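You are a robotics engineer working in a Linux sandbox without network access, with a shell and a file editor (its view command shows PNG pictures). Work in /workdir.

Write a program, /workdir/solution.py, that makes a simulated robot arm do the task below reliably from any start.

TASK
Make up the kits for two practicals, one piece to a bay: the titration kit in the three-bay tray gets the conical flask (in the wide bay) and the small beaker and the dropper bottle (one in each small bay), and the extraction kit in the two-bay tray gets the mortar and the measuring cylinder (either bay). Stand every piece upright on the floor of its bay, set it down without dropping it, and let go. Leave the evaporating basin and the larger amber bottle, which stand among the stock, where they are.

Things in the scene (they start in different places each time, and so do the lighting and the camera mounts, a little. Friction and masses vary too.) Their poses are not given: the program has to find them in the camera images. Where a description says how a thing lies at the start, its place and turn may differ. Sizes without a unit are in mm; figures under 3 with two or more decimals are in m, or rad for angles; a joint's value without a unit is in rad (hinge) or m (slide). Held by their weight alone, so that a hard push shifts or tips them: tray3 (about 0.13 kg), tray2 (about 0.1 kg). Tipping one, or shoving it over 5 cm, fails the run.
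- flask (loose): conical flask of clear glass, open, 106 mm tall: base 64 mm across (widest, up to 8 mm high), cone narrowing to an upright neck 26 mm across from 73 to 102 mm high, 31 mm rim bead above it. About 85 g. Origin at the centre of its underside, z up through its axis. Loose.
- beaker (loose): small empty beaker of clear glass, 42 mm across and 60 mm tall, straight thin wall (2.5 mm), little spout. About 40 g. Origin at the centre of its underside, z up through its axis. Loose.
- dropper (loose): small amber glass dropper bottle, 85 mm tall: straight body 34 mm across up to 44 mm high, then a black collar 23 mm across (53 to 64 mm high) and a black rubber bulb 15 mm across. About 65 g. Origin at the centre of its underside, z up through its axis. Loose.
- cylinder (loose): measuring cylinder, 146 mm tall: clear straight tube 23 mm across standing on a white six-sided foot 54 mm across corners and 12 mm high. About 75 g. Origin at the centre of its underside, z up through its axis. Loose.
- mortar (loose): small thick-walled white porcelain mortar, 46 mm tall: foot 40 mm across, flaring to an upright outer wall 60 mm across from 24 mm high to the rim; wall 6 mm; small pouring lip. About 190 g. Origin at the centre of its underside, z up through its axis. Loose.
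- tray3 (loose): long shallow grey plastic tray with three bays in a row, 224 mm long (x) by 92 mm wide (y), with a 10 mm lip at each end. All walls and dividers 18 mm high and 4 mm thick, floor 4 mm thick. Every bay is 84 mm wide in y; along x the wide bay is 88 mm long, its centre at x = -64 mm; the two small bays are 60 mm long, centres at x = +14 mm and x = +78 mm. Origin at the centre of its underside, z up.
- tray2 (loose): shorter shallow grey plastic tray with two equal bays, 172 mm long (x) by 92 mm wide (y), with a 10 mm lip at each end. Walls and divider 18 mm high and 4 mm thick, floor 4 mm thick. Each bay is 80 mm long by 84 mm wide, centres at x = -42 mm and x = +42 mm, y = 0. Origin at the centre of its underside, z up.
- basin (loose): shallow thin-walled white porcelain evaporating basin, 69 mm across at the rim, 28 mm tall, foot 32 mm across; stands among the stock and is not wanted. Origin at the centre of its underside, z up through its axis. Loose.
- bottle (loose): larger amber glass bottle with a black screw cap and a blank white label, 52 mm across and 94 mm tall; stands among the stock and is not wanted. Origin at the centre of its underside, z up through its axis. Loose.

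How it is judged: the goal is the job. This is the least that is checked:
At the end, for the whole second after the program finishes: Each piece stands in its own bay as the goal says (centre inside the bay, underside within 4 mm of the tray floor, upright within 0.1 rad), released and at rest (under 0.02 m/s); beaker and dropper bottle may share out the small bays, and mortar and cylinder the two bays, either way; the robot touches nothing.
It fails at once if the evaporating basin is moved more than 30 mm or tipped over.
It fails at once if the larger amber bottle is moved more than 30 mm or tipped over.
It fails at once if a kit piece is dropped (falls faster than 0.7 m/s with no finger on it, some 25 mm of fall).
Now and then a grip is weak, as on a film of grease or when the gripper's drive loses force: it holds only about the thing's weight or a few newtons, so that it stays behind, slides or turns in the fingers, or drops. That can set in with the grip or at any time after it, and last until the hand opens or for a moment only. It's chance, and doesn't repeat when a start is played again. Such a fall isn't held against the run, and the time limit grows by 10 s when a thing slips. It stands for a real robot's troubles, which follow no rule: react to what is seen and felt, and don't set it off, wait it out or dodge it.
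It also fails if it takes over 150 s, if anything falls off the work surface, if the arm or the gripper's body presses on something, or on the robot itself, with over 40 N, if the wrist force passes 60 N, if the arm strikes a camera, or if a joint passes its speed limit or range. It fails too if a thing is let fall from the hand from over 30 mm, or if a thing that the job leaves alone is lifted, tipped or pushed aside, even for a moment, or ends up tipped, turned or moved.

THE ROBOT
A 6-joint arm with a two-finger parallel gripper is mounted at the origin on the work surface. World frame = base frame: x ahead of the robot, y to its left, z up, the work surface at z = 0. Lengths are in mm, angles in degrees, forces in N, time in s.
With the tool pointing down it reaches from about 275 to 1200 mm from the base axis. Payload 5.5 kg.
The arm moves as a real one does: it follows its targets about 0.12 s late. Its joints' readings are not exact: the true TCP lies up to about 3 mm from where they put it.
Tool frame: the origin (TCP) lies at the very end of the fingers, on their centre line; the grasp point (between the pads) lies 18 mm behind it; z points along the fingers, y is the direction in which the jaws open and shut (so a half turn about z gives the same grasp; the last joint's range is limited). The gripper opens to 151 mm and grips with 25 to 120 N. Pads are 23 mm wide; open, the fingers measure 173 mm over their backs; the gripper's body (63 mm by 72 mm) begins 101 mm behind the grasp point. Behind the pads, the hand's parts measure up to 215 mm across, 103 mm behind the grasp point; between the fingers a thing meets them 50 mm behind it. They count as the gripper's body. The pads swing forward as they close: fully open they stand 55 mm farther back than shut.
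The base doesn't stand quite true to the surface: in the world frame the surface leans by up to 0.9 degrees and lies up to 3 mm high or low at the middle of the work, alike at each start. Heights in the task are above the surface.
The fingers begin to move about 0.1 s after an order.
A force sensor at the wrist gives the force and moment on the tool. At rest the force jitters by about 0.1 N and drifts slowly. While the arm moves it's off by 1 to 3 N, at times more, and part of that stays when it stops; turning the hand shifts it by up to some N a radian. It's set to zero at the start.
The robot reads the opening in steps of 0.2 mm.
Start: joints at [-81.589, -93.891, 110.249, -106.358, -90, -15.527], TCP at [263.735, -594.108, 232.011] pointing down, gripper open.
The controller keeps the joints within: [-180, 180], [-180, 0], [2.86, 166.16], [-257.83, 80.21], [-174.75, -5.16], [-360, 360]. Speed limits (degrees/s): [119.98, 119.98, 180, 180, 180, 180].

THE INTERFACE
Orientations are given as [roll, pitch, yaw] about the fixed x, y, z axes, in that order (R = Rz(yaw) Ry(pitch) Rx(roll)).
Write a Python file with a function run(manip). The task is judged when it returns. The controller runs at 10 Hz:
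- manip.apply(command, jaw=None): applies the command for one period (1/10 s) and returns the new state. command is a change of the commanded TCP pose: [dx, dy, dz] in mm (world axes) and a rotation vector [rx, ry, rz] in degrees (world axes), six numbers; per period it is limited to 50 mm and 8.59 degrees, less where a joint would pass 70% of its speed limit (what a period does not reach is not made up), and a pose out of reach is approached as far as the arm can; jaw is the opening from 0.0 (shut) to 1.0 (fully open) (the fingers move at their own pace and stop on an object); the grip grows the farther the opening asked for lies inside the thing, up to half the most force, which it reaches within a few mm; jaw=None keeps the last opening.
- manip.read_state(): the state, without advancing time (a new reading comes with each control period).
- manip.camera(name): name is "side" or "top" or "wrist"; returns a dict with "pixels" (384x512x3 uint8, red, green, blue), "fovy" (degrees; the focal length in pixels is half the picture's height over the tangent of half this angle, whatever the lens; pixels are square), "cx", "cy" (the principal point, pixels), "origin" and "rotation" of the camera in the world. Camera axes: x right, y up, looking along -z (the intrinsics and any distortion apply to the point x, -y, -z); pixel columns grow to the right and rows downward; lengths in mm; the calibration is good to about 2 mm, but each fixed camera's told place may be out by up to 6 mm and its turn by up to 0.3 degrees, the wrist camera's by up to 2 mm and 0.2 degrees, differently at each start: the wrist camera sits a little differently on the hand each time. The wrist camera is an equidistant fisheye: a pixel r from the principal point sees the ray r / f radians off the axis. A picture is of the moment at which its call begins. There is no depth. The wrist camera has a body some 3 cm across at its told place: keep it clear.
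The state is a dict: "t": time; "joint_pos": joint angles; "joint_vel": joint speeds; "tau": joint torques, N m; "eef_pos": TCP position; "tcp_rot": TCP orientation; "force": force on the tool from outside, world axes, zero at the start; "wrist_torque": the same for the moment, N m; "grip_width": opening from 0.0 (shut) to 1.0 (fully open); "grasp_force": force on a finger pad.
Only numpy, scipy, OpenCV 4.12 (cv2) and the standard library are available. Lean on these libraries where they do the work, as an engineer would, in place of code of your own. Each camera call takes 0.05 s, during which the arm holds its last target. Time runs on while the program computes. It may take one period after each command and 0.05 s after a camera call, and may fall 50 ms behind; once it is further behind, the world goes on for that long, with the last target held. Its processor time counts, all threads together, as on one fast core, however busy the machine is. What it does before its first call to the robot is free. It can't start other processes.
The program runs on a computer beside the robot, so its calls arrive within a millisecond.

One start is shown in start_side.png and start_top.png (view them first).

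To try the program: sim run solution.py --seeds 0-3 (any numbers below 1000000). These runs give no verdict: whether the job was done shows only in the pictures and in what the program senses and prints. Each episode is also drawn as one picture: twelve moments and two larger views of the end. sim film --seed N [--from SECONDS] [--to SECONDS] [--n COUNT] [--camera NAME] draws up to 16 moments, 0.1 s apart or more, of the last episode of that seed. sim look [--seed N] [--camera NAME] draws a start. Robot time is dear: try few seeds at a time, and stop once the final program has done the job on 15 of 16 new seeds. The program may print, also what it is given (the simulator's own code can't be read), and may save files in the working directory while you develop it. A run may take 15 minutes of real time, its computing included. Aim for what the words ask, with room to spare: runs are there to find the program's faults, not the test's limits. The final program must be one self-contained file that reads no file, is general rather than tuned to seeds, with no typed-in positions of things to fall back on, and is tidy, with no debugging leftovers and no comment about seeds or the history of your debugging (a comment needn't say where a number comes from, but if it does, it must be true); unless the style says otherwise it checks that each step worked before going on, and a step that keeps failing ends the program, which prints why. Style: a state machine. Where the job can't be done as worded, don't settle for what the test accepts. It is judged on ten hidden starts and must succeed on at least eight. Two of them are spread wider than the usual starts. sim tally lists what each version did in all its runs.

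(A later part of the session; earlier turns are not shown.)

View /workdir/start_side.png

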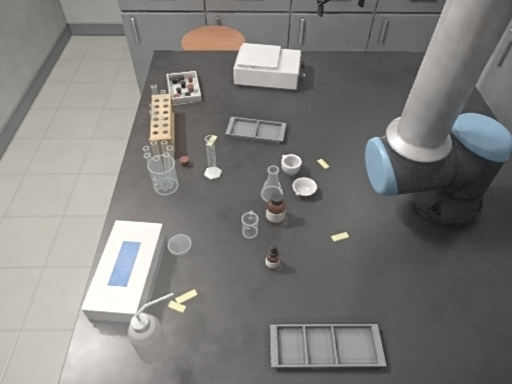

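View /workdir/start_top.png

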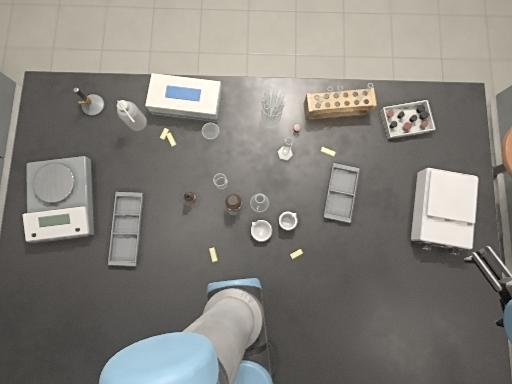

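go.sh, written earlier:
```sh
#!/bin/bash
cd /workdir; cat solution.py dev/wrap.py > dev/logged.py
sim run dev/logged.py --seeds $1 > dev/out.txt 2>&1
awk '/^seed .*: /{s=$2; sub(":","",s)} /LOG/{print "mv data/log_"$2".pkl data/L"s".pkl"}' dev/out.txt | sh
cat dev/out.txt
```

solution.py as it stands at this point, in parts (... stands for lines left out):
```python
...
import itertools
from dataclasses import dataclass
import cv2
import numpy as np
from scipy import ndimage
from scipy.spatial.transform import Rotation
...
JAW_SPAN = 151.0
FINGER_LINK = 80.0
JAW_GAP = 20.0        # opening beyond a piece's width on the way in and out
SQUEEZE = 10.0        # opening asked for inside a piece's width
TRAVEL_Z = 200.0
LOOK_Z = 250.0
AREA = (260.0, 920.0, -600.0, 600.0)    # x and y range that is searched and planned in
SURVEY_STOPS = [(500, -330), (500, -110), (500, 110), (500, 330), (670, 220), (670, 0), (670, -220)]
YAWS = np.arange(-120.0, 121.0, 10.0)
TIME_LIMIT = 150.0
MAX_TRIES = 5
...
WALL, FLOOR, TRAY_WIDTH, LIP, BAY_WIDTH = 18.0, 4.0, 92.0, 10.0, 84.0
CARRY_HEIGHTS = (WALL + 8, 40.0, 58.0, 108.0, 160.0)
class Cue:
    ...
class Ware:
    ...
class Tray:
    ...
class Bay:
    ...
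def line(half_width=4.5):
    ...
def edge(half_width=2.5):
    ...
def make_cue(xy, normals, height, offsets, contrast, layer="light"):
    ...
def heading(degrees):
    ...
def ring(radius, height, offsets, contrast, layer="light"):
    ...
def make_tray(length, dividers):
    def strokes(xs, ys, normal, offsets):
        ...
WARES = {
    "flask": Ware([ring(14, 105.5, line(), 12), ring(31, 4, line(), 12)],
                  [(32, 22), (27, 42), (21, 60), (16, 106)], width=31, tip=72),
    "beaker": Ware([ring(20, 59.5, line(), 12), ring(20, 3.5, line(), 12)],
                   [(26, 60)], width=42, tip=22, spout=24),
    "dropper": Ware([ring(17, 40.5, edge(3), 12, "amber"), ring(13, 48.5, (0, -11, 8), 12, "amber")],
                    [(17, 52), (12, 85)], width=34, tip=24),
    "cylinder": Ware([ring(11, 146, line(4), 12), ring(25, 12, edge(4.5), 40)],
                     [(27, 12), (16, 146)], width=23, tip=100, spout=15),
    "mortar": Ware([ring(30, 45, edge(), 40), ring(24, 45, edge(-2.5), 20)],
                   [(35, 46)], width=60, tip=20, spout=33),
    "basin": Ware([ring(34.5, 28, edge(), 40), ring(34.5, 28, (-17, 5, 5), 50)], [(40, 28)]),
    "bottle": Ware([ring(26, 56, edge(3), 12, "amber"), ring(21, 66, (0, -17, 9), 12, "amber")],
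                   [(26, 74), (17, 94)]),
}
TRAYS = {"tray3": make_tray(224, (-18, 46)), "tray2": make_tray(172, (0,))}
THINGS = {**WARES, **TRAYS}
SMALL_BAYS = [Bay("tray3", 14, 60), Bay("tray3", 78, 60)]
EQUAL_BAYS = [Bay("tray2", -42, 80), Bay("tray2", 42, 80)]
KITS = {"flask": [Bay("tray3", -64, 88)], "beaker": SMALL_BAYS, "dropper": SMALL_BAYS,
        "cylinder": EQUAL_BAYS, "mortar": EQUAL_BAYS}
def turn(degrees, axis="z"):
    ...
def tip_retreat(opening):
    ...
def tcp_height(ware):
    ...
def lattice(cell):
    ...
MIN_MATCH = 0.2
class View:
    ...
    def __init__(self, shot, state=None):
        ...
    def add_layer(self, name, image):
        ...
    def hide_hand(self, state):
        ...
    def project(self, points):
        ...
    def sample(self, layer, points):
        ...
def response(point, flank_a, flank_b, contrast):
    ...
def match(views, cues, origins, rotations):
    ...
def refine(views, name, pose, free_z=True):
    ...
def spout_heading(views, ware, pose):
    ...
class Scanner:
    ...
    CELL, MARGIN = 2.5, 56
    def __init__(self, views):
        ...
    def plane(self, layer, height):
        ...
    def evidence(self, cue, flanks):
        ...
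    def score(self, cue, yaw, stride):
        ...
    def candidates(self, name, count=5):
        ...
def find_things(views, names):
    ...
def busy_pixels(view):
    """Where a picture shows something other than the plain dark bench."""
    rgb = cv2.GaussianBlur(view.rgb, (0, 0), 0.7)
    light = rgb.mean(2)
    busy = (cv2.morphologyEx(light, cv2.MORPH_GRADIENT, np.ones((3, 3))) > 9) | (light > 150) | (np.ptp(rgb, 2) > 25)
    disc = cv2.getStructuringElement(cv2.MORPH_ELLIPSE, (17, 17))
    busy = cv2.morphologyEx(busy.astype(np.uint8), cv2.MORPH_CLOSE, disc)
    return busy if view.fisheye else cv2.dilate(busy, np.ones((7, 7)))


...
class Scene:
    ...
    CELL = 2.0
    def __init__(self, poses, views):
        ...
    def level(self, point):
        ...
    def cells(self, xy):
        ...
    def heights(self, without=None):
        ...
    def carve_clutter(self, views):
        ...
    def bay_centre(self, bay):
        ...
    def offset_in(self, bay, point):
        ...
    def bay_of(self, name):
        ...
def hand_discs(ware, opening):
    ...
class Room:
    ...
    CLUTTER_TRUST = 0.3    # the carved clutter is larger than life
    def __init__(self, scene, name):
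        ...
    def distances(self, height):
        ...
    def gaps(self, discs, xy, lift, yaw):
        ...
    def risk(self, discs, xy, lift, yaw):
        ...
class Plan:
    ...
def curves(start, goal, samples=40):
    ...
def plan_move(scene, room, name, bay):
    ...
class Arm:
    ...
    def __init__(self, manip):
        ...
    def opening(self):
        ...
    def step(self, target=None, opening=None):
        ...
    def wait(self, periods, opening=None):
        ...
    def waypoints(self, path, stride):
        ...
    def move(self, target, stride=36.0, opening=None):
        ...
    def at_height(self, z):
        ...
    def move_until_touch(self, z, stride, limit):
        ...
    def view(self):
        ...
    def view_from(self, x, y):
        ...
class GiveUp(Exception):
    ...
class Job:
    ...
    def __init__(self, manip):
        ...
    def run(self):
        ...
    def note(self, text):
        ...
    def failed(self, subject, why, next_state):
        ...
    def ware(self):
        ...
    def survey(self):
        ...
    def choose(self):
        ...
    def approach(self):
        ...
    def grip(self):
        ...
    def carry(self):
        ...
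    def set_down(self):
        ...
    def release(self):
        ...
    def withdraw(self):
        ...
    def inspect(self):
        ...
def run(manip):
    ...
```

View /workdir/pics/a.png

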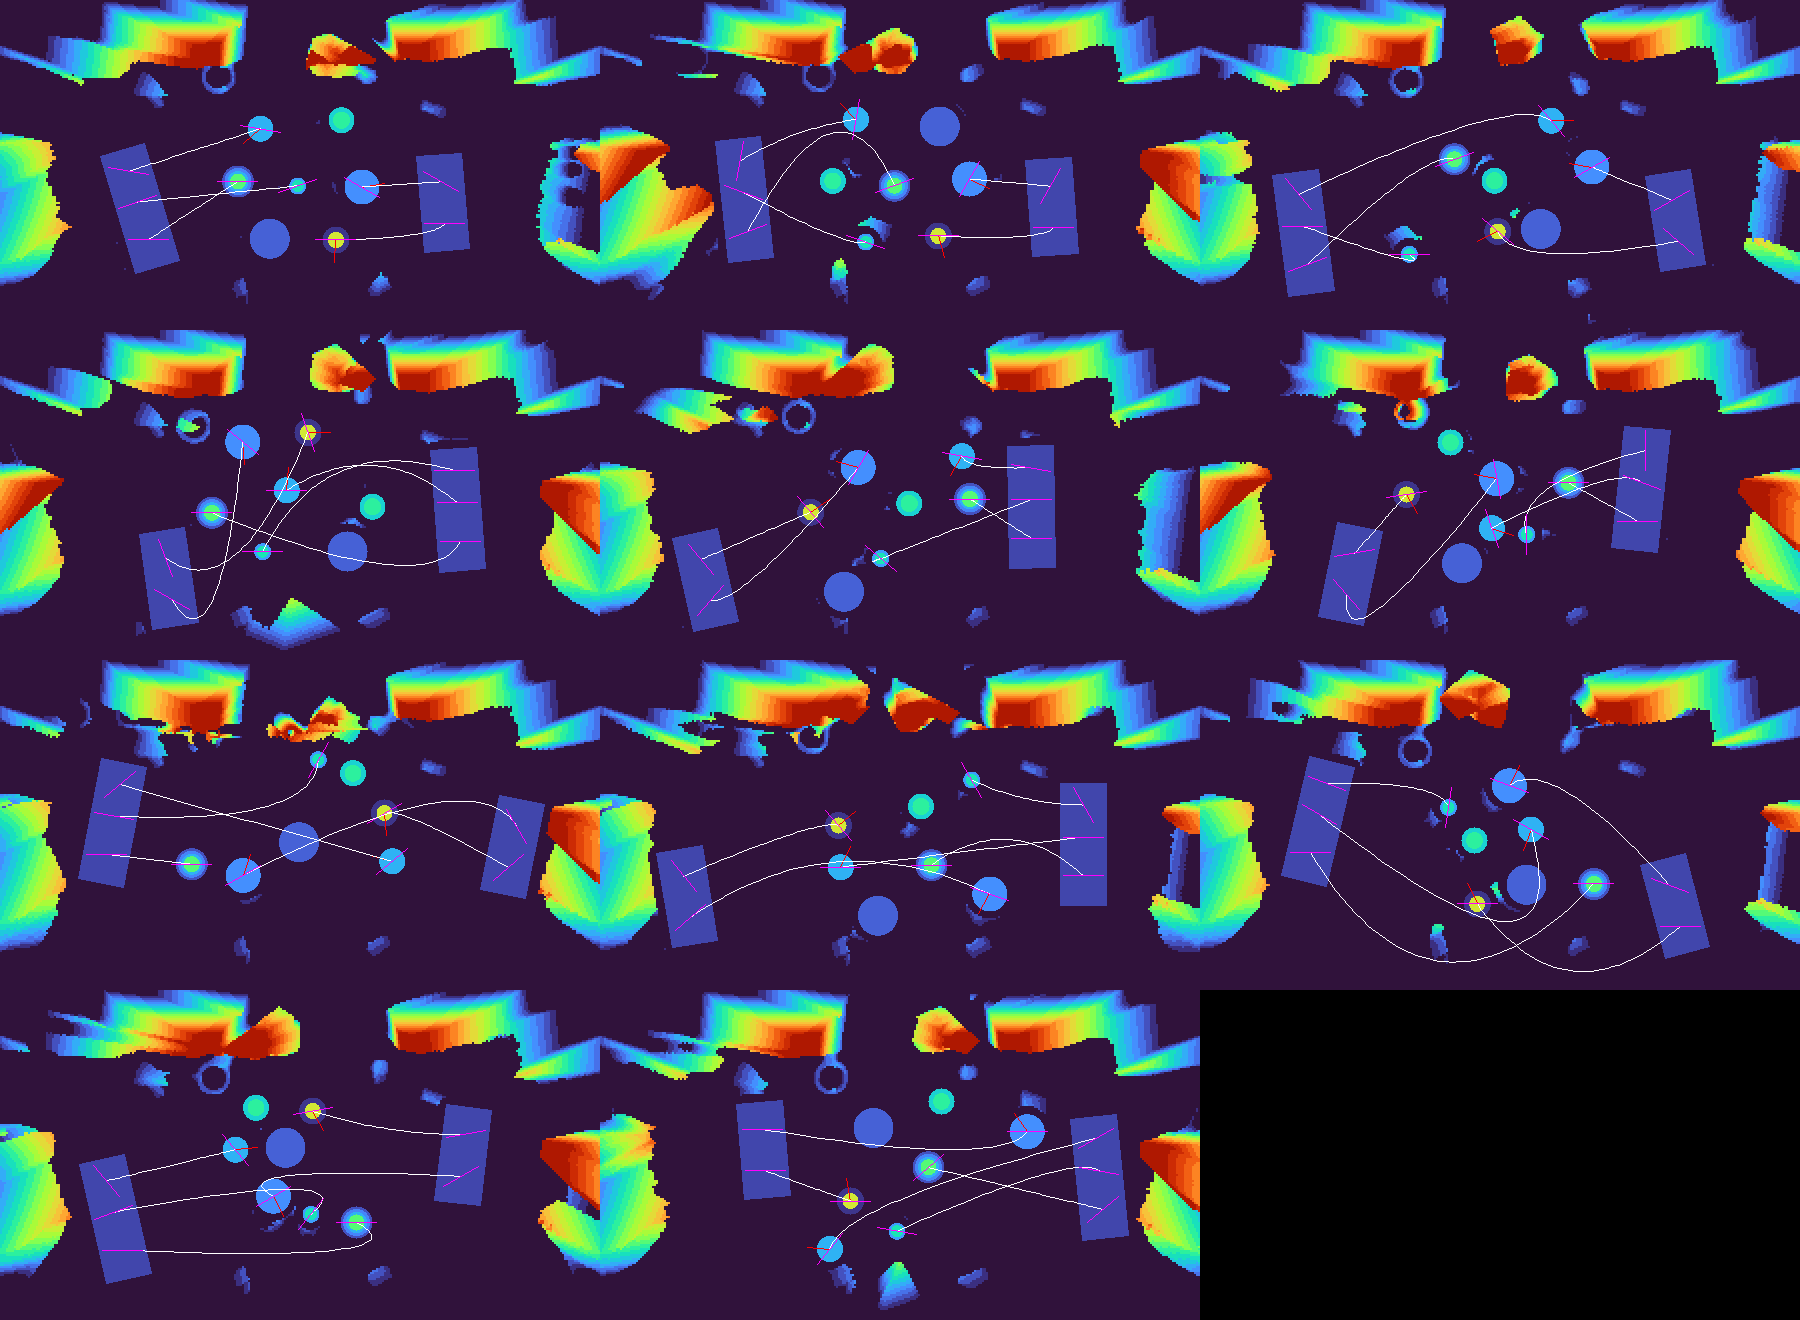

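```bash
cd /workdir; python3 - <<'E'
s=open('solution.py').read()
a=s.index('    rgb = cv2.GaussianBlur(view.rgb, (0, 0), 0.7)'); b=s.index('    disc = cv2.getStr')
s=s[:a]+'''    light = view.rgb.mean(2)
    surround = cv2.medianBlur(light.astype(np.uint8), 51)
    colour = np.ptp(cv2.blur(view.rgb, (3, 3)), 2)
    busy = (light - surround > 12) | (light > 130) | (colour > 22)
'''+s[b:]
open('solution.py','w').write(s)
E
dev/go.sh 0-2
```

```text
seed 0: stopped at 109.27 s: the program stopped with an error, or used up its computing time (109.27 s, 5.22 s of it while the program computed)
  peaks (forces smoothed over 0.04 s; joint_speed as a share of its limit): {'wrist_N': 17.88, 'joint_speed': 0.41}
  printed:
    Traceback (most recent call last):
      File "/workdir/dev/logged.py", line 687, in run
        pickle.dump(log,open('data/log_%s.pkl'%tag,'wb'))
        ~~~~~~~~~~~^^^^^^^^^^^^^^^^^^^^^^^^^^^^^^^^^^^^^^
    OSError: [Errno 27] File too large
    LOG 17243365
       0.0 survey
    {'mortar': [455.5, 212.5, 0.8, 305.0], 'basin': [585.0, -22.0, 1.3, 0.0], 'cylinder': [512.0, -79.5, -0.3, 225.0], 'beaker': [625.5, -219.0, 0.6, 105.0], 'tray3': [441.5, -209.0, -2.3, -0.2], 'flask': [495.5, 69.0, 0.4, 0.0], 'tray2': [461.5, 427.0, 2.3, 3.0], 'bottle': [698.0, -58.5, 2.9, 0.0], 'dropper': [695.5, 116.5, 4.0, 0.0]} [ 1.63415908e-02  6.84101598e-03 -8.12100301e+00]
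      10.1 choose
    beaker Bay(tray='tray3', x=78, length=60) 1.3 [[626.0, -219.0, 27.0, -40.0], [592.0, -216.0, 26.0, -40.0], [519.0, -209.0, 25.0, -40.0]]
      10.1 approach
       seen [-0.5  2.   0.   0. ] 0.47
      16.2 grip
       grip 42.4 8.1 [-3.8 -0.3  0.8]
      17.1 carry
      19.3 set_down
       touch True -2.8 [-5.2  1.2 12.9]
      22.0 release
      22.5 withdraw
      23.6 inspect
       tray [0.  0.  0.8 0.2] 0.57 piece [-1.5 -1.5 -0.8] 0.35
      25.9 choose
    mortar Bay(tray='tray2', x=-42, length=80) 2.5 [[456.0, 212.0, 27.0, -50.0], [430.0, 364.0, 27.0, -50.0], [420.0, 425.0, 28.0, -50.0]]
      25.9 approach
       seen [2. 2. 0. 0.] 0.58
      29.7 grip
       grip 58.3 7.9 [-1.8  0.4  0.7]
      30.6 carry
      33.4 set_down
       touch False -5.8 [-2.2  0.3  0. ]
      36.5 release
      37.0 withdraw
      38.1 inspect
       tray [ 1.   0.5  0.8 -0.2] 0.61 piece [ 1.3 -3.6 -3.7] 0.07
      40.6 s: mortar: not in its bay
      40.6 survey
    {'mortar': [451.0, 209.0, 0.0, 290.0], 'basin': [585.0, -22.0, 2.2, 0.0], 'cylinder': [512.0, -79.5, -1.5, 225.0], 'tray3': [441.5, -209.5, -3.0, -0.2], 'flask': [495.5, 69.0, 0.8, 0.0], 'tray2': [461.5, 427.0, 3.0, 3.0], 'bottle': [698.0, -58.5, 1.5, 0.0], 'beaker': [518.5, -210.5, 3.8, 100.0], 'dropper': [695.5, 117.0, 3.8, 0.0]} [ 1.63415908e-02  6.84101598e-03 -8.12100301e+00]
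      51.2 choose
    mortar Bay(tray='tray2', x=-42, length=80) 2.5 [[451.0, 209.0, 27.0, -50.0], [429.0, 363.0, 27.0, -50.0], [420.0, 425.0, 28.0, -50.0]]
      51.2 approach
       seen [1.5 2.5 0.  0. ] 0.58
      56.6 grip
       grip 57.0 62.7 [-3.4  0.2  8.8]
      57.5 carry
      60.5 set_down
       touch True -0.4 [-5.2 -1.5 10.8]
      62.7 release
      63.2 withdraw
      64.3 inspect
       tray [1.  0.5 1.5 0. ] 0.67 piece [-0.1 -1.5  0.7] 0.64
      66.9 choose
    cylinder Bay(tray='tray2', x=42, length=80) 10.9 [[512.0, -80.0, 26.0, 20.0], [411.0, -24.0, 24.0, 20.0], [503.0, 429.0, 29.0, 20.0]]
      66.9 approach
       seen [-0.5 -0.5  0.   0. ] 0.56
      70.1 grip
       grip 20.4 60.6 [-9.2 -5.   5.6]
      71.0 carry
      76.7 set_down
       touch True -1.7 [-11.7  -7.    9.2]
      79.1 release
      79.6 withdraw
      80.4 inspect
       tray [ 0.5  0.5 -3.   0.2] 0.59 piece [0.1 1.  0.7] 0.49
      82.6 choose
    flask Bay(tray='tray3', x=-64, length=88) 3.5 [[496.0, 69.0, 26.0, 0.0], [434.0, -139.0, 24.0, 0.0], [378.0, -209.0, 23.0, 0.0]]
      82.6 approach
       seen [0. 0. 0. 0.] 0.54
      85.5 grip
       grip 27.9 59.3 [-8.8 -3.   5.8]
      86.4 carry
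      89.8 set_down
       touch True 1.6 [-9.2 -1.4  9.3]
      91.8 release
      92.3 withdraw
      93.2 inspect
       tray [-0.5  0.5  3.   0. ] 0.63 piece [0. 0. 0.] 0.38
      95.0 choose
    dropper Bay(tray='tray3', x=14, length=60) 5.8 [[696.0, 117.0, 30.0, 0.0], [482.0, 16.0, 26.0, 0.0], [455.0, -210.0, 24.0, 0.0]]
      95.0 approach
       seen [ 1. -1.  0.  0.] 0.32
      98.4 grip
       grip 30.6 60.0 [-8.7 -3.   7.4]
      99.3 carry
     103.8 set_down
       touch True 1.4 [-8.8 -1.7  7.5]
     105.8 release
     106.3 withdraw
     107.4 inspect
       tray [0.  0.5 3.8 0. ] 0.63 piece [1.  0.  1.5] 0.32
     109.2 choose
     109.2 s: both kits are made up
seed 1: stopped at 84.20 s: the program stopped with an error, or used up its computing time (84.2 s, 3.5 s of it while the program computed)
  peaks (forces smoothed over 0.04 s; joint_speed as a share of its limit): {'wrist_N': 17.88, 'joint_speed': 0.41}
  printed:
    Traceback (most recent call last):
      File "/workdir/dev/logged.py", line 687, in run
        pickle.dump(log,open('data/log_%s.pkl'%tag,'wb'))
        ~~~~~~~~~~~^^^^^^^^^^^^^^^^^^^^^^^^^^^^^^^^^^^^^^
    OSError: [Errno 27] File too large
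    LOG 17243312
       0.0 survey
    {'mortar': [493.5, -73.5, -0.4, 175.0], 'basin': [459.5, 154.0, -0.7, 0.0], 'cylinder': [581.0, 118.0, 1.7, 305.0], 'flask': [525.0, 31.0, 0.4, 0.0], 'beaker': [606.0, -49.0, 1.9, 80.0], 'tray2': [436.5, -357.5, -1.9, 179.5], 'tray3': [357.5, 355.5, -2.4, 5.0], 'dropper': [598.5, 211.5, 2.1, 0.0], 'bottle': [424.5, 70.5, -1.5, 0.0]} [ 1.96496271e-02  1.54233638e-03 -9.94776386e+00]
      10.1 choose
    dropper Bay(tray='tray3', x=78, length=60) 2.5 [[598.0, 212.0, 28.0, 40.0], [547.0, 259.0, 27.0, 40.0], [435.0, 362.0, 25.0, 40.0]]
      10.1 approach
       seen [ 0. -2.  0.  0.] 0.31
      16.6 grip
       grip 30.6 59.9 [-1.2  8.8  8.3]
      17.5 carry
      20.5 set_down
       touch True 1.8 [-2.1  7.7 11.9]
      22.4 release
      22.9 withdraw
      24.0 inspect
       tray [ 2.   0.5  1.5 -0.8] 0.53 piece [-1.8  2.2  0. ] 0.33
      26.4 choose
    mortar Bay(tray='tray2', x=-42, length=80) 3.1 [[494.0, -74.0, 26.0, 30.0], [489.0, -162.0, 25.0, 30.0], [478.0, -358.0, 25.0, 30.0]]
      26.4 approach
       seen [ 0. -1.  0.  0.] 0.58
      30.1 grip
       grip 58.7 61.5 [-1.3  9.4 13.5]
      31.0 carry
      34.3 set_down
       touch True 0.3 [-1.9 10.8 12.7]
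      36.4 release
      36.9 withdraw
      38.0 inspect
       tray [-2.   0.5  0.8 -0.8] 0.57 piece [ 1.  -1.5 -0.8] 0.63
      40.3 choose
    flask Bay(tray='tray3', x=-64, length=88) 11.6 [[525.0, 31.0, 40.0, 10.0], [447.0, 224.0, 39.0, 10.0], [294.0, 350.0, 36.0, 10.0]]
      40.3 approach
       seen [ 0.5 -0.5  0.   0. ] 0.54
      43.4 grip
       grip 27.9 59.2 [1.1 6.4 5.9]
      44.3 carry
      49.0 set_down
       touch True 2.6 [1.1 5.6 5.4]
      51.1 release
      51.6 withdraw
      52.5 inspect
       tray [ 2.5  1.   1.5 -0.8] 0.64 piece [0.7 1.9 5.3] 0.35
      54.5 choose
    cylinder Bay(tray='tray2', x=42, length=80) 5.7 [[581.0, 118.0, 28.0, -30.0], [413.0, -207.0, 24.0, -30.0], [395.0, -357.0, 23.0, -30.0]]
      54.5 approach
       seen [1.5 1.5 0.  0. ] 0.54
      57.5 grip
       grip 20.4 59.9 [1.4 2.9 6.1]
      58.4 carry
      63.1 set_down
       touch True 0.2 [0.7 5.5 9.6]
      65.3 release
      65.8 withdraw
      66.6 inspect
       tray [-1.5  0.5  2.2 -0.8] 0.64 piece [-0.5 -0.   0.8] 0.56
      68.8 choose
    beaker Bay(tray='tray3', x=14, length=60) 13.7 [[606.0, -49.0, 42.0, 40.0], [417.0, 228.0, 39.0, 30.0], [371.0, 357.0, 38.0, 20.0]]
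      68.8 approach
       seen [-0.5 -2.   0.   0. ] 0.47
      72.2 grip
       grip 40.5 61.5 [0.1 9.  7.4]
      73.2 carry
      78.2 set_down
       touch True 2.8 [0.  6.6 9. ]
      80.4 release
      80.9 withdraw
      82.0 inspect
       tray [ 2.5  1.   2.2 -0.8] 0.59 piece [-1.4  1.6  0.8] 0.31
      84.2 choose
      84.2 s: both kits are made up
seed 2: stopped at 82.90 s: the program stopped with an error, or used up its computing time (82.9 s, 3.3 s of it while the program computed)
  peaks (forces smoothed over 0.04 s; joint_speed as a share of its limit): {'wrist_N': 13.08, 'joint_speed': 0.35}
  printed:
    Traceback (most recent call last):
      File "/workdir/dev/logged.py", line 687, in run
        pickle.dump(log,open('data/log_%s.pkl'%tag,'wb'))
        ~~~~~~~~~~~^^^^^^^^^^^^^^^^^^^^^^^^^^^^^^^^^^^^^^
    OSError: [Errno 27] File too large
    LOG 17243465
       0.0 survey
    {'mortar': [563.0, 239.5, -0.6, 350.0], 'basin': [631.0, -103.0, 1.2, 0.0], 'cylinder': [677.0, -21.5, 1.8, 325.0], 'tray3': [608.0, -366.0, 1.4, 356.5], 'beaker': [428.0, 71.0, -2.5, 245.0], 'flask': [527.0, -201.0, -0.3, 0.0], 'tray2': [424.5, 349.0, -3.2, -1.5], 'bottle': [601.0, 23.5, 0.5, 0.0], 'dropper': [536.5, -6.5, -0.6, 0.0]} [ 1.67775149e-02 -2.08752864e-03 -9.56686415e+00]
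      10.1 choose
    mortar Bay(tray='tray2', x=42, length=80) 1.5 [[563.0, 240.0, 25.0, 0.0], [494.0, 317.0, 24.0, 0.0], [466.0, 348.0, 24.0, 0.0]]
      10.1 approach
       seen [0.5 0.5 0.  0. ] 0.58
      16.5 grip
       grip 57.6 63.7 [-0.8  2.1  7.4]
      17.4 carry
      19.9 set_down
       touch True 1.5 [-2.9  0.5  9.9]
      21.9 release
      22.4 withdraw
      23.5 inspect
       tray [ 1.5 -0.5  4.5 -0.2] 0.56 piece [ 1.  -0.5  3. ] 0.64
      25.3 choose
    flask Bay(tray='tray3', x=-64, length=88) 1.7 [[527.0, -201.0, 26.0, 0.0], [532.0, -251.0, 26.0, 0.0], [544.0, -362.0, 26.0, 0.0]]
      25.3 approach
       seen [0. 0. 0. 0.] 0.48
      28.9 grip
       grip 27.9 59.3 [-0.9  2.2  5.7]
      29.8 carry
      32.4 set_down
       touch True -0.5 [-1.3  3.1  7. ]
      34.6 release
      35.1 withdraw
      36.0 inspect
       tray [-1.  -0.5  0.   0.5] 0.67 piece [ 0.1 -1.   0. ] 0.33
      37.9 choose
    dropper Bay(tray='tray3', x=78, length=60) 5.1 [[536.0, -6.0, 25.0, 30.0], [567.0, -212.0, 26.0, 35.0], [686.0, -371.0, 29.0, 40.0]]
      37.9 approach
       seen [ 1.  -0.5  0.   0. ] 0.35
      41.2 grip
       grip 30.6 59.8 [-1.8  2.7  8.4]
      42.1 carry
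      46.4 set_down
       touch True -1.5 [-2.2  3.5  7.9]
      48.8 release
      49.3 withdraw
      50.4 inspect
       tray [-2.  -1.  -3.   0.5] 0.57 piece [0.4 1.  0.7] 0.37
      52.8 choose
    beaker Bay(tray='tray3', x=14, length=60) 7.9 [[428.0, 71.0, 23.0, 30.0], [578.0, -236.0, 27.0, 20.0], [622.0, -367.0, 28.0, 10.0]]
      52.8 approach
       seen [ 1.5 -1.   0.   0. ] 0.44
      56.5 grip
       grip 40.5 61.0 [-1.  3.  7.]
      57.4 carry
      62.0 set_down
       touch True -1.8 [-1.1  3.   6.7]
      64.5 release
      65.0 withdraw
      66.1 inspect
       tray [-1.  -1.  -0.8  0.5] 0.62 piece [ 1.1 -0.9 -1.5] 0.34
      68.0 choose
    cylinder Bay(tray='tray2', x=-42, length=80) 15.1 [[677.0, -22.0, 42.0, -10.0], [438.0, -22.0, 38.0, -10.0], [383.0, 350.0, 36.0, -10.0]]
      68.0 approach
       seen [-0.5  1.   0.   0. ] 0.56
      70.7 grip
       grip 20.4 59.9 [0.1 1.5 4.7]
      71.5 carry
      77.5 set_down
       touch True 3.4 [-1.7  0.1  7.6]
      79.6 release
      80.1 withdraw
      80.9 inspect
       tray [ 2.  -0.5  4.5 -0.2] 0.63 piece [ 0.1 -2.   5.2] 0.56
      82.8 choose
      82.8 s: both kits are made up
seed 0 drawn, picture: /workdir/pics/film_32_0.png
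seed 1 drawn, picture: /workdir/pics/film_32_1.png
seed 2 drawn, picture: /workdir/pics/film_32_2.png
3 run
```

View /workdir/pics/film_32_0.png

```bash
cd /workdir; ls -la data/L*; rm data/L*; python3 - <<'E'
s=open('dev/wrap.py').read()
s=s.replace("        pickle.dump(log,open('data/log_%s.pkl'%tag,'wb'))","""        for e in log:
            if e[0]=='c': e[2]['pixels']=cv2.imencode('.jpg',e[2]['pixels'],[1,95])[1]
        pickle.dump(log,open('data/log_%s.pkl'%tag,'wb'))""")
open('dev/wrap.py','w').write(s)
E
dev/go.sh 3-6 | grep -v -E "approach|release|withdraw|choose|inspect|set_down| carry| grip$"; ls -la data/L*
```

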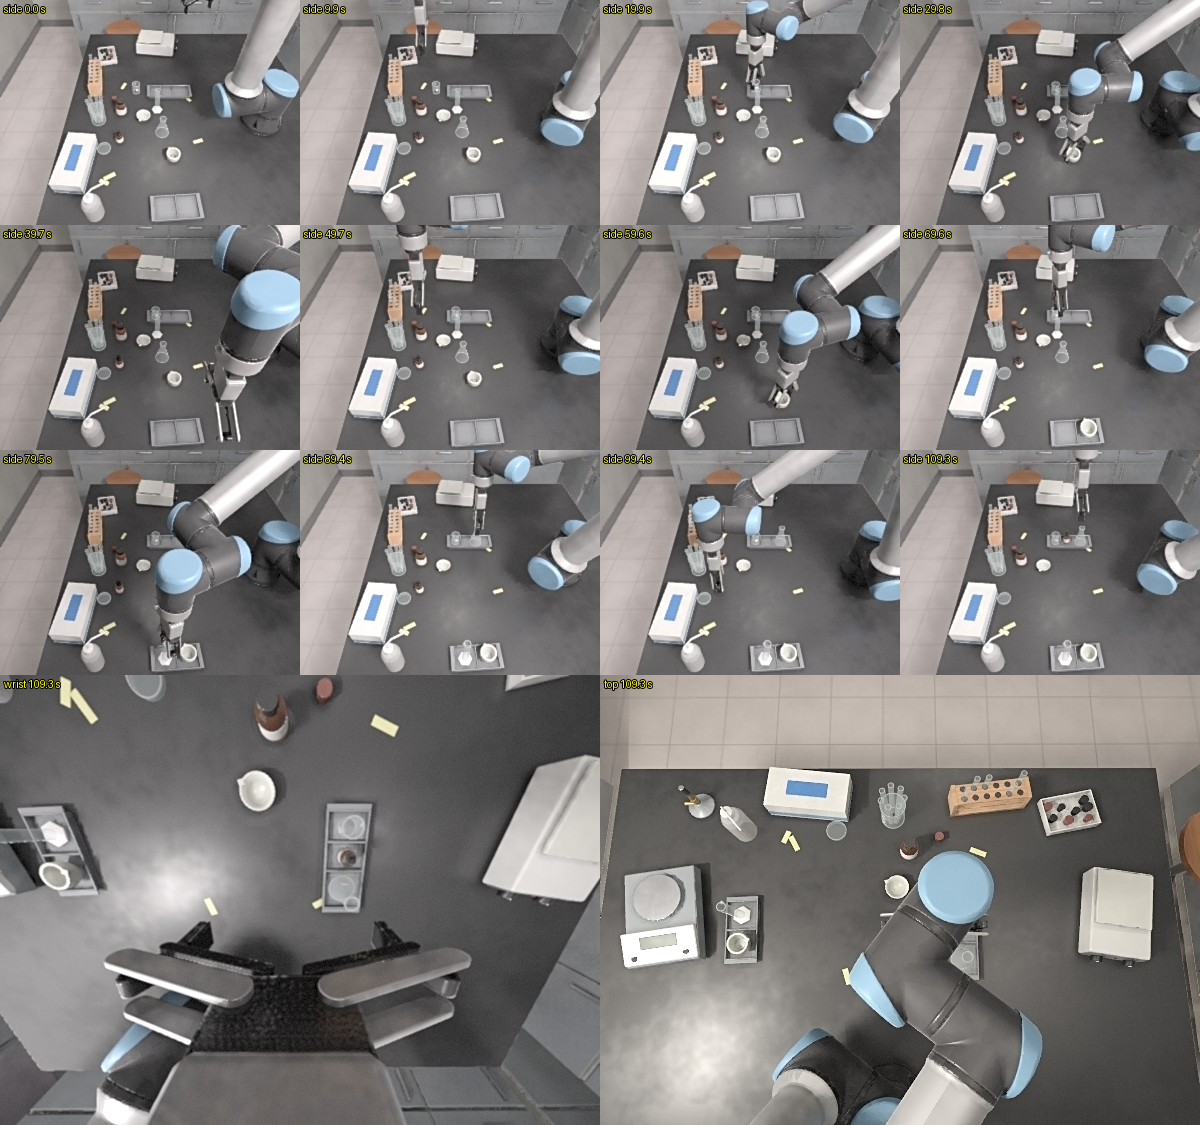

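```text
-rw-r--r-- 1 agent agent 67108864 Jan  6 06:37 data/L0.pkl
-rw-r--r-- 1 agent agent 67108864 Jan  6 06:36 data/L1.pkl
-rw-r--r-- 1 agent agent 67108864 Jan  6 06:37 data/L2.pkl
seed 3: ran (81.88 s, 3.62 s of it while the program computed)
  peaks (forces smoothed over 0.04 s; joint_speed as a share of its limit): {'wrist_N': 14.01, 'joint_speed': 0.4}
  printed:
    LOG 17477186
       0.0 survey
    {'basin': [621.5, -82.5, 2.3, 0.0], 'mortar': [552.5, -16.0, 0.5, 290.0], 'tray2': [608.5, 185.5, 1.0, 12.0], 'cylinder': [480.0, -73.5, -0.8, 325.0], 'tray3': [488.5, -253.0, 0.0, 353.2], 'flask': [439.5, 29.5, -2.1, 0.0], 'beaker': [643.0, 18.5, 2.4, 45.0], 'dropper': [687.5, -34.5, 3.5, 0.0], 'bottle': [402.0, 240.0, -3.7, 0.0]} [ 2.17141084e-02 -3.77418433e-03 -1.15384130e+01]
    flask Bay(tray='tray3', x=-64, length=88) 3.1 [[440.0, 30.0, 24.0, 0.0], [398.0, -55.0, 23.0, 0.0], [425.0, -245.0, 25.0, 0.0]]
       seen [0.5 0.5 0.  0. ] 0.46
       grip 29.8 13.3 [-1.9  0.1 -0.1]
       touch True 1.0 [-2.1  2.   8.8]
       tray [-0.5  0.   0.8  0. ] 0.65 piece [ 0.3  2.  -0.8] 0.3
    cylinder Bay(tray='tray2', x=-42, length=80) 3.2 [[480.0, -74.0, 25.0, -10.0], [460.0, 21.0, 24.0, -10.0], [567.0, 177.0, 26.0, -10.0]]
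       seen [0.  0.5 0.  0. ] 0.55
       grip 20.4 59.8 [-1.4  0.2  5.3]
       touch True 2.1 [-3.1 -0.1  6.4]
       tray [ 0.5  0.   1.5 -0.5] 0.66 piece [-0.1 -0.5  3. ] 0.54
    beaker Bay(tray='tray3', x=78, length=60) 26.5 [[643.0, 18.0, 60.0, -90.0], [583.0, -59.0, 59.0, -90.0], [566.0, -262.0, 60.0, -90.0]]
       seen [2.5 1.  0.  0. ] 0.5
       grip 40.3 61.2 [-0.2 -0.6  6.6]
       touch True -1.1 [-0.7  0.3  7.9]
       tray [-1.  -0.5 -1.5  0. ] 0.61 piece [ 0.1 -0.5 -1.5] 0.31
    mortar Bay(tray='tray2', x=42, length=80) 4.8 [[552.0, -16.0, 27.0, -20.0], [656.0, 118.0, 28.0, -20.0], [650.0, 194.0, 28.0, -20.0]]
       seen [0.  0.5 0.  0. ] 0.59
       grip 57.0 63.4 [-1.6  0.4  8.1]
       touch True 1.8 [-2.9  0.5  4.9]
       tray [ 0.  -1.   1.5 -0.8] 0.61 piece [0.  0.  2.2] 0.64
    dropper Bay(tray='tray3', x=14, length=60) 7.3 [[688.0, -34.0, 30.0, 20.0], [561.0, 29.0, 27.0, 10.0], [502.0, -255.0, 26.0, 0.0]]
       seen [ 0.  -1.5  0.   0. ] 0.34
       grip 30.4 60.0 [-2.7  0.4  7.5]
       touch True 0.1 [-2.4  1.2  7.4]
       tray [-0.5 -0.5 -0.8  0. ] 0.67 piece [0. 0. 0.] 0.35
      80.4 s: both kits are made up
seed 4: ran (82.22 s, 3.42 s of it while the program computed)
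  peaks (forces smoothed over 0.04 s; joint_speed as a share of its limit): {'wrist_N': 14.11, 'joint_speed': 0.4}
  printed:
    LOG 17477213
       0.0 survey
    {'mortar': [563.5, 150.0, -0.6, 255.0], 'basin': [786.5, -133.0, 2.4, 0.0], 'cylinder': [487.0, 25.5, -2.4, 0.0], 'flask': [527.5, -97.5, -2.1, 0.0], 'beaker': [680.5, 189.5, 1.6, 5.0], 'tray3': [471.0, 354.5, -1.6, 0.8], 'tray2': [441.0, -299.5, -4.3, 186.8], 'dropper': [659.5, -55.5, 0.4, 0.0], 'bottle': [429.0, -89.5, -3.8, 0.0]} [ 1.76907531e-02  3.26960994e-03 -1.11004658e+01]
    beaker Bay(tray='tray3', x=78, length=60) 4.7 [[680.0, 190.0, 28.0, 40.0], [639.0, 241.0, 27.0, 40.0], [549.0, 356.0, 26.0, 40.0]]
       seen [ 0.5 -1.   0.   0. ] 0.45
       grip 40.7 61.6 [6.2 0.4 5.7]
       touch True 1.0 [ 4.8 -0.3  9.2]
       tray [ 2.   0.   1.5 -0.8] 0.52 piece [ 0.   1.5 -0.8] 0.47
    cylinder Bay(tray='tray2', x=42, length=80) 4.7 [[487.0, 26.0, 24.0, 0.0], [351.0, -49.0, 21.0, 0.0], [399.0, -304.0, 21.0, 0.0]]
       seen [-0.5  0.5  0.   0. ] 0.57
       grip 20.4 60.2 [ 4.2 -1.9  4.7]
       touch True -0.9 [ 4.2 -1.1  1.1]
       tray [-1.5  1.   1.5  0.2] 0.63 piece [0.1 0.5 2.2] 0.59
    flask Bay(tray='tray3', x=-64, length=88) 4.9 [[528.0, -98.0, 24.0, 0.0], [430.0, 221.0, 23.0, 0.0], [407.0, 354.0, 23.0, 0.0]]
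       seen [-0.5  0.5  0.   0. ] 0.56
       grip 30.0 8.4 [ 4.2 -1.4 -0.4]
       touch True 3.9 [ 3.8 -2.7  5.8]
       tray [ 2.   1.   0.  -0.2] 0.57 piece [-1. -2.  0.] 0.5
    mortar Bay(tray='tray2', x=-42, length=80) 6.0 [[564.0, 150.0, 25.0, 30.0], [531.0, -171.0, 24.0, 30.0], [483.0, -295.0, 22.0, 30.0]]
       seen [ 0.5 -1.   0.   0. ] 0.6
       grip 57.6 63.4 [ 5.1 -0.7  8.6]
       touch True 0.5 [4.2 1.2 7.1]
       tray [-1.  1.  3.  0.] 0.59 piece [-0.1 -0.5  0. ] 0.65
    dropper Bay(tray='tray3', x=14, length=60) 5.2 [[660.0, -56.0, 26.0, 0.0], [512.0, 227.0, 25.0, 0.0], [485.0, 355.0, 25.0, 0.0]]
       seen [ 0.  -0.5  0.   0. ] 0.32
       grip 30.9 60.0 [ 3.6 -1.5  7.5]
       touch True 1.5 [ 2.1 -2.2  8.2]
       tray [ 1.5  0.   1.5 -0.2] 0.63 piece [-0.5 -0.5  0. ] 0.37
      80.8 s: both kits are made up
seed 5: ran (113.32 s, 5.17 s of it while the program computed)
  peaks (forces smoothed over 0.04 s; joint_speed as a share of its limit): {'wrist_N': 33.86, 'joint_speed': 0.41}
  printed:
    LOG 17477069
       0.0 survey
    {'mortar': [699.5, 22.0, 1.9, 30.0], 'basin': [550.5, -135.5, -0.5, 0.0], 'cylinder': [459.0, -69.5, -1.5, 285.0], 'tray3': [561.0, -363.5, -1.0, 349.5], 'flask': [607.5, 121.5, 1.0, 0.0], 'tray2': [525.0, 380.5, 0.6, 168.2], 'beaker': [483.5, 151.0, -0.5, 170.0], 'dropper': [601.5, 42.0, 0.7, 0.0], 'bottle': [506.0, 227.5, -0.0, 0.0]} [ 1.30170337e-02  2.81139729e-03 -7.25640482e+00]
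    dropper Bay(tray='tray3', x=78, length=60) 5.1 [[602.0, 42.0, 27.0, -70.0], [645.0, -171.0, 27.0, -70.0], [638.0, -378.0, 26.0, -70.0]]
       seen [-1.  0.  0.  0.] 0.31
       grip 30.9 59.8 [-0.7 -0.1  8.9]
       touch True 0.4 [-1.2  0.7  8.5]
       tray [-1.5 -0.5 -1.5  0.5] 0.59 piece [ 0.5  0.1 -1.5] 0.31
    cylinder Bay(tray='tray2', x=42, length=80) 6.8 [[459.0, -70.0, 25.0, -50.0], [402.0, 261.0, 25.0, -50.0], [484.0, 389.0, 26.0, -50.0]]
       seen [-1.  0.  0.  0.] 0.57
       grip 20.4 59.7 [-0.9 -0.   7. ]
       touch True 1.6 [-3.4 -2.6  9.4]
       tray [ 0.   0.5  0.8 -0.5] 0.62 piece [0.9 0.7 0. ] 0.45
    flask Bay(tray='tray3', x=-64, length=88) 5.7 [[608.0, 122.0, 27.0, 0.0], [442.0, -96.0, 24.0, 0.0], [498.0, -352.0, 24.0, 0.0]]
       seen [0.5 0.  0.  0. ] 0.54
       grip 27.9 59.3 [-3.  -2.9  5.2]
       touch True -0.4 [-3.3 -1.1  9.1]
       tray [-1.  -0.5  0.   0.5] 0.68 piece [ 0.1 -0.5  0. ] 0.35
    mortar Bay(tray='tray2', x=-42, length=80) 5.9 [[700.0, 22.0, 28.0, -10.0], [649.0, 48.0, 27.0, -10.0], [566.0, 372.0, 27.0, -10.0]]
       seen [-0.5  0.   0.   0. ] 0.59
       grip 58.5 3.7 [-2.3 -2.4  0.5]
       touch False -5.9 [-2.5 -2.3  0.3]
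       tray [0.5 2.5 0.  1.2] 0.57 piece [-1.8 -1.4 -7.5] 0.08
      72.1 s: mortar: not in its bay
      72.1 survey
    {'mortar': [701.0, 19.5, 1.5, 315.0], 'basin': [550.5, -135.5, -0.8, 0.0], 'cylinder': [483.0, 389.0, 3.8, 80.0], 'tray3': [561.0, -363.5, 0.0, 349.5], 'tray2': [525.5, 382.5, 2.2, 169.2], 'beaker': [483.5, 151.0, -0.8, 170.0], 'dropper': [639.0, -377.5, 3.0, 0.0], 'bottle': [506.0, 227.0, -1.5, 0.0], 'flask': [498.5, -353.0, 1.5, 0.0]} [ 1.30170337e-02  2.81139729e-03 -7.25640482e+00]
    mortar Bay(tray='tray2', x=-42, length=80) 5.9 [[701.0, 20.0, 28.0, -10.0], [651.0, 46.0, 27.0, -10.0], [567.0, 375.0, 27.0, -10.0]]
       seen [-0.5  0.   0.   0. ] 0.59
       grip 58.5 5.4 [-2.  -2.4  0.3]
       touch True 23.1 [-5.7 -7.  24.5]
       tray [ 1.   1.  -1.5 -3.2] 0.15 piece [-5.6 -0.  -3.8] 0.65
    beaker Bay(tray='tray3', x=14, length=60) 30.7 [[484.0, 151.0, 39.0, 40.0], [567.0, -108.0, 40.0, 25.0], [575.0, -366.0, 39.0, 10.0]]
       seen [0.5 0.5 0.  0. ] 0.51
       grip 39.4 61.1 [-1.3 -4.3  5.8]
       touch True 0.1 [-3.2 -2.1  6.2]
       tray [-1.  -0.5 -2.2  0.2] 0.62 piece [ 1.3 -1.8 -1.5] 0.32
     111.8 s: both kits are made up
seed 6: ran (103.23 s, 5.03 s of it while the program computed)
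  peaks (forces smoothed over 0.04 s; joint_speed as a share of its limit): {'wrist_N': 28.24, 'joint_speed': 0.4}
  printed:
    LOG 17477210
       0.0 survey
    {'basin': [650.5, 117.5, 3.9, 0.0], 'mortar': [460.0, 119.0, -0.3, 165.0], 'cylinder': [677.5, -160.0, 4.1, 125.0], 'tray2': [537.5, 376.5, 1.8, 194.2], 'beaker': [559.0, 7.0, 1.7, 155.0], 'flask': [538.5, -128.0, 1.0, 0.0], 'tray3': [529.0, -245.5, 0.6, 358.8], 'bottle': [455.5, 20.5, -0.6, 0.0], 'dropper': [488.0, 234.0, 0.5, 0.0]} [ 2.20690017e-02  1.57286912e-03 -1.06472385e+01]
    flask Bay(tray='tray3', x=-64, length=88) 1.4 [[538.0, -128.0, 27.0, 0.0], [516.0, -164.0, 26.0, 0.0], [465.0, -244.0, 25.0, 0.0]]
       seen [0. 0. 0. 0.] 0.52
       grip 27.9 59.3 [-5.2 -0.4  5.6]
       touch True 0.7 [-6.  -0.1  6.3]
       tray [-0.5  0.5  1.5  0. ] 0.63 piece [ 0.  -0.5  1.5] 0.35
    beaker Bay(tray='tray3', x=78, length=60) 2.7 [[559.0, 7.0, 28.0, 0.0], [593.0, -174.0, 28.0, 0.0], [607.0, -247.0, 28.0, 0.0]]
       seen [-0.5  0.   0.   0. ] 0.49
       grip 40.3 61.2 [-4.5 -0.9  6.4]
       touch True -0.4 [-6.3 -0.   8.4]
       tray [-0.5  0.   1.5  0. ] 0.5 piece [ 1.  -1.  -1.5] 0.31
    mortar Bay(tray='tray2', x=-42, length=80) 4.0 [[460.0, 119.0, 26.0, -60.0], [589.0, 226.0, 29.0, -60.0], [578.0, 387.0, 29.0, -60.0]]
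       seen [2. 2. 0. 0.] 0.58
       grip 58.1 62.3 [-1.8  0.4 10.8]
       touch True 1.9 [-2.6 -0.4  5.5]
       tray [ 1.5 -0.5  3.   0. ] 0.58 piece [1.8 1.1 0.8] 0.65
    dropper Bay(tray='tray3', x=14, length=60) 5.8 [[488.0, 234.0, 26.0, 0.0], [530.0, 87.0, 27.0, 0.0], [543.0, -246.0, 27.0, 0.0]]
       seen [0.5 0.5 0.  0. ] 0.36
       grip 30.6 59.8 [-5.6 -0.8  8.5]
       touch True -1.0 [-6.2  0.7  9.4]
       tray [0.  0.5 2.2 0. ] 0.56 piece [ 0.5 -0.5  1.5] 0.35
    cylinder Bay(tray='tray2', x=42, length=80) 6.3 [[678.0, -160.0, 30.0, -30.0], [501.0, 199.0, 27.0, -30.0], [497.0, 366.0, 27.0, -30.0]]
       seen [-0.5  0.5  0.   0. ] 0.59
       grip 22.5 7.9 [-2.8  0.6  0.9]
       touch True 22.9 [-7.  -1.9 22. ]
       tray [ 9.5  4.5 -0.8 -4. ] 0.25 piece [-0.6 -2.4  9. ] 0.1
      77.6 s: cylinder: not in its bay
      77.6 survey
    {'basin': [650.5, 117.5, 3.8, 0.0], 'mortar': [578.5, 416.5, 8.2, 170.0], 'cylinder': [533.5, 338.0, 1.5, 135.0], 'tray2': [541.0, 413.5, 3.0, 187.2], 'tray3': [529.0, -245.5, 0.0, 358.5], 'beaker': [608.5, -248.0, 6.8, 150.0], 'bottle': [455.0, 21.0, -3.8, 0.0], 'dropper': [544.0, -247.0, 3.8, 0.0], 'flask': [466.0, -245.0, 4.5, 0.0]} [ 2.20690017e-02  1.57286912e-03 -1.06472385e+01]
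    cylinder Bay(tray='tray2', x=42, length=80) 1.7 [[534.0, 338.0, 28.0, -20.0], [487.0, 377.0, 27.0, -20.0], [499.0, 408.0, 27.0, -20.0]]
       seen [0.5 0.5 0.  0. ] 0.57
       grip 20.4 60.1 [-4.1  0.1  5.5]
       touch True 0.8 [-5.8 -1.2  8.3]
       tray [ 0.5 -0.5  0.8  0. ] 0.64 piece [-0.7  2.1  4.5] 0.6
     101.8 s: both kits are made up
seed 3 drawn, picture: /workdir/pics/film_36_3.png
seed 4 drawn, picture: /workdir/pics/film_36_4.png
seed 5 drawn, picture: /workdir/pics/film_36_5.png
seed 6 drawn, picture: /workdir/pics/film_36_6.png
4 run
-rw-r--r-- 1 agent agent  9371743 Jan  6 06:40 data/L3.pkl
-rw-r--r-- 1 agent agent  9741664 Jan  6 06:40 data/L4.pkl
-rw-r--r-- 1 agent agent 14196651 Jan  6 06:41 data/L5.pkl
-rw-r--r-- 1 agent agent 11376589 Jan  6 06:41 data/L6.pkl
```

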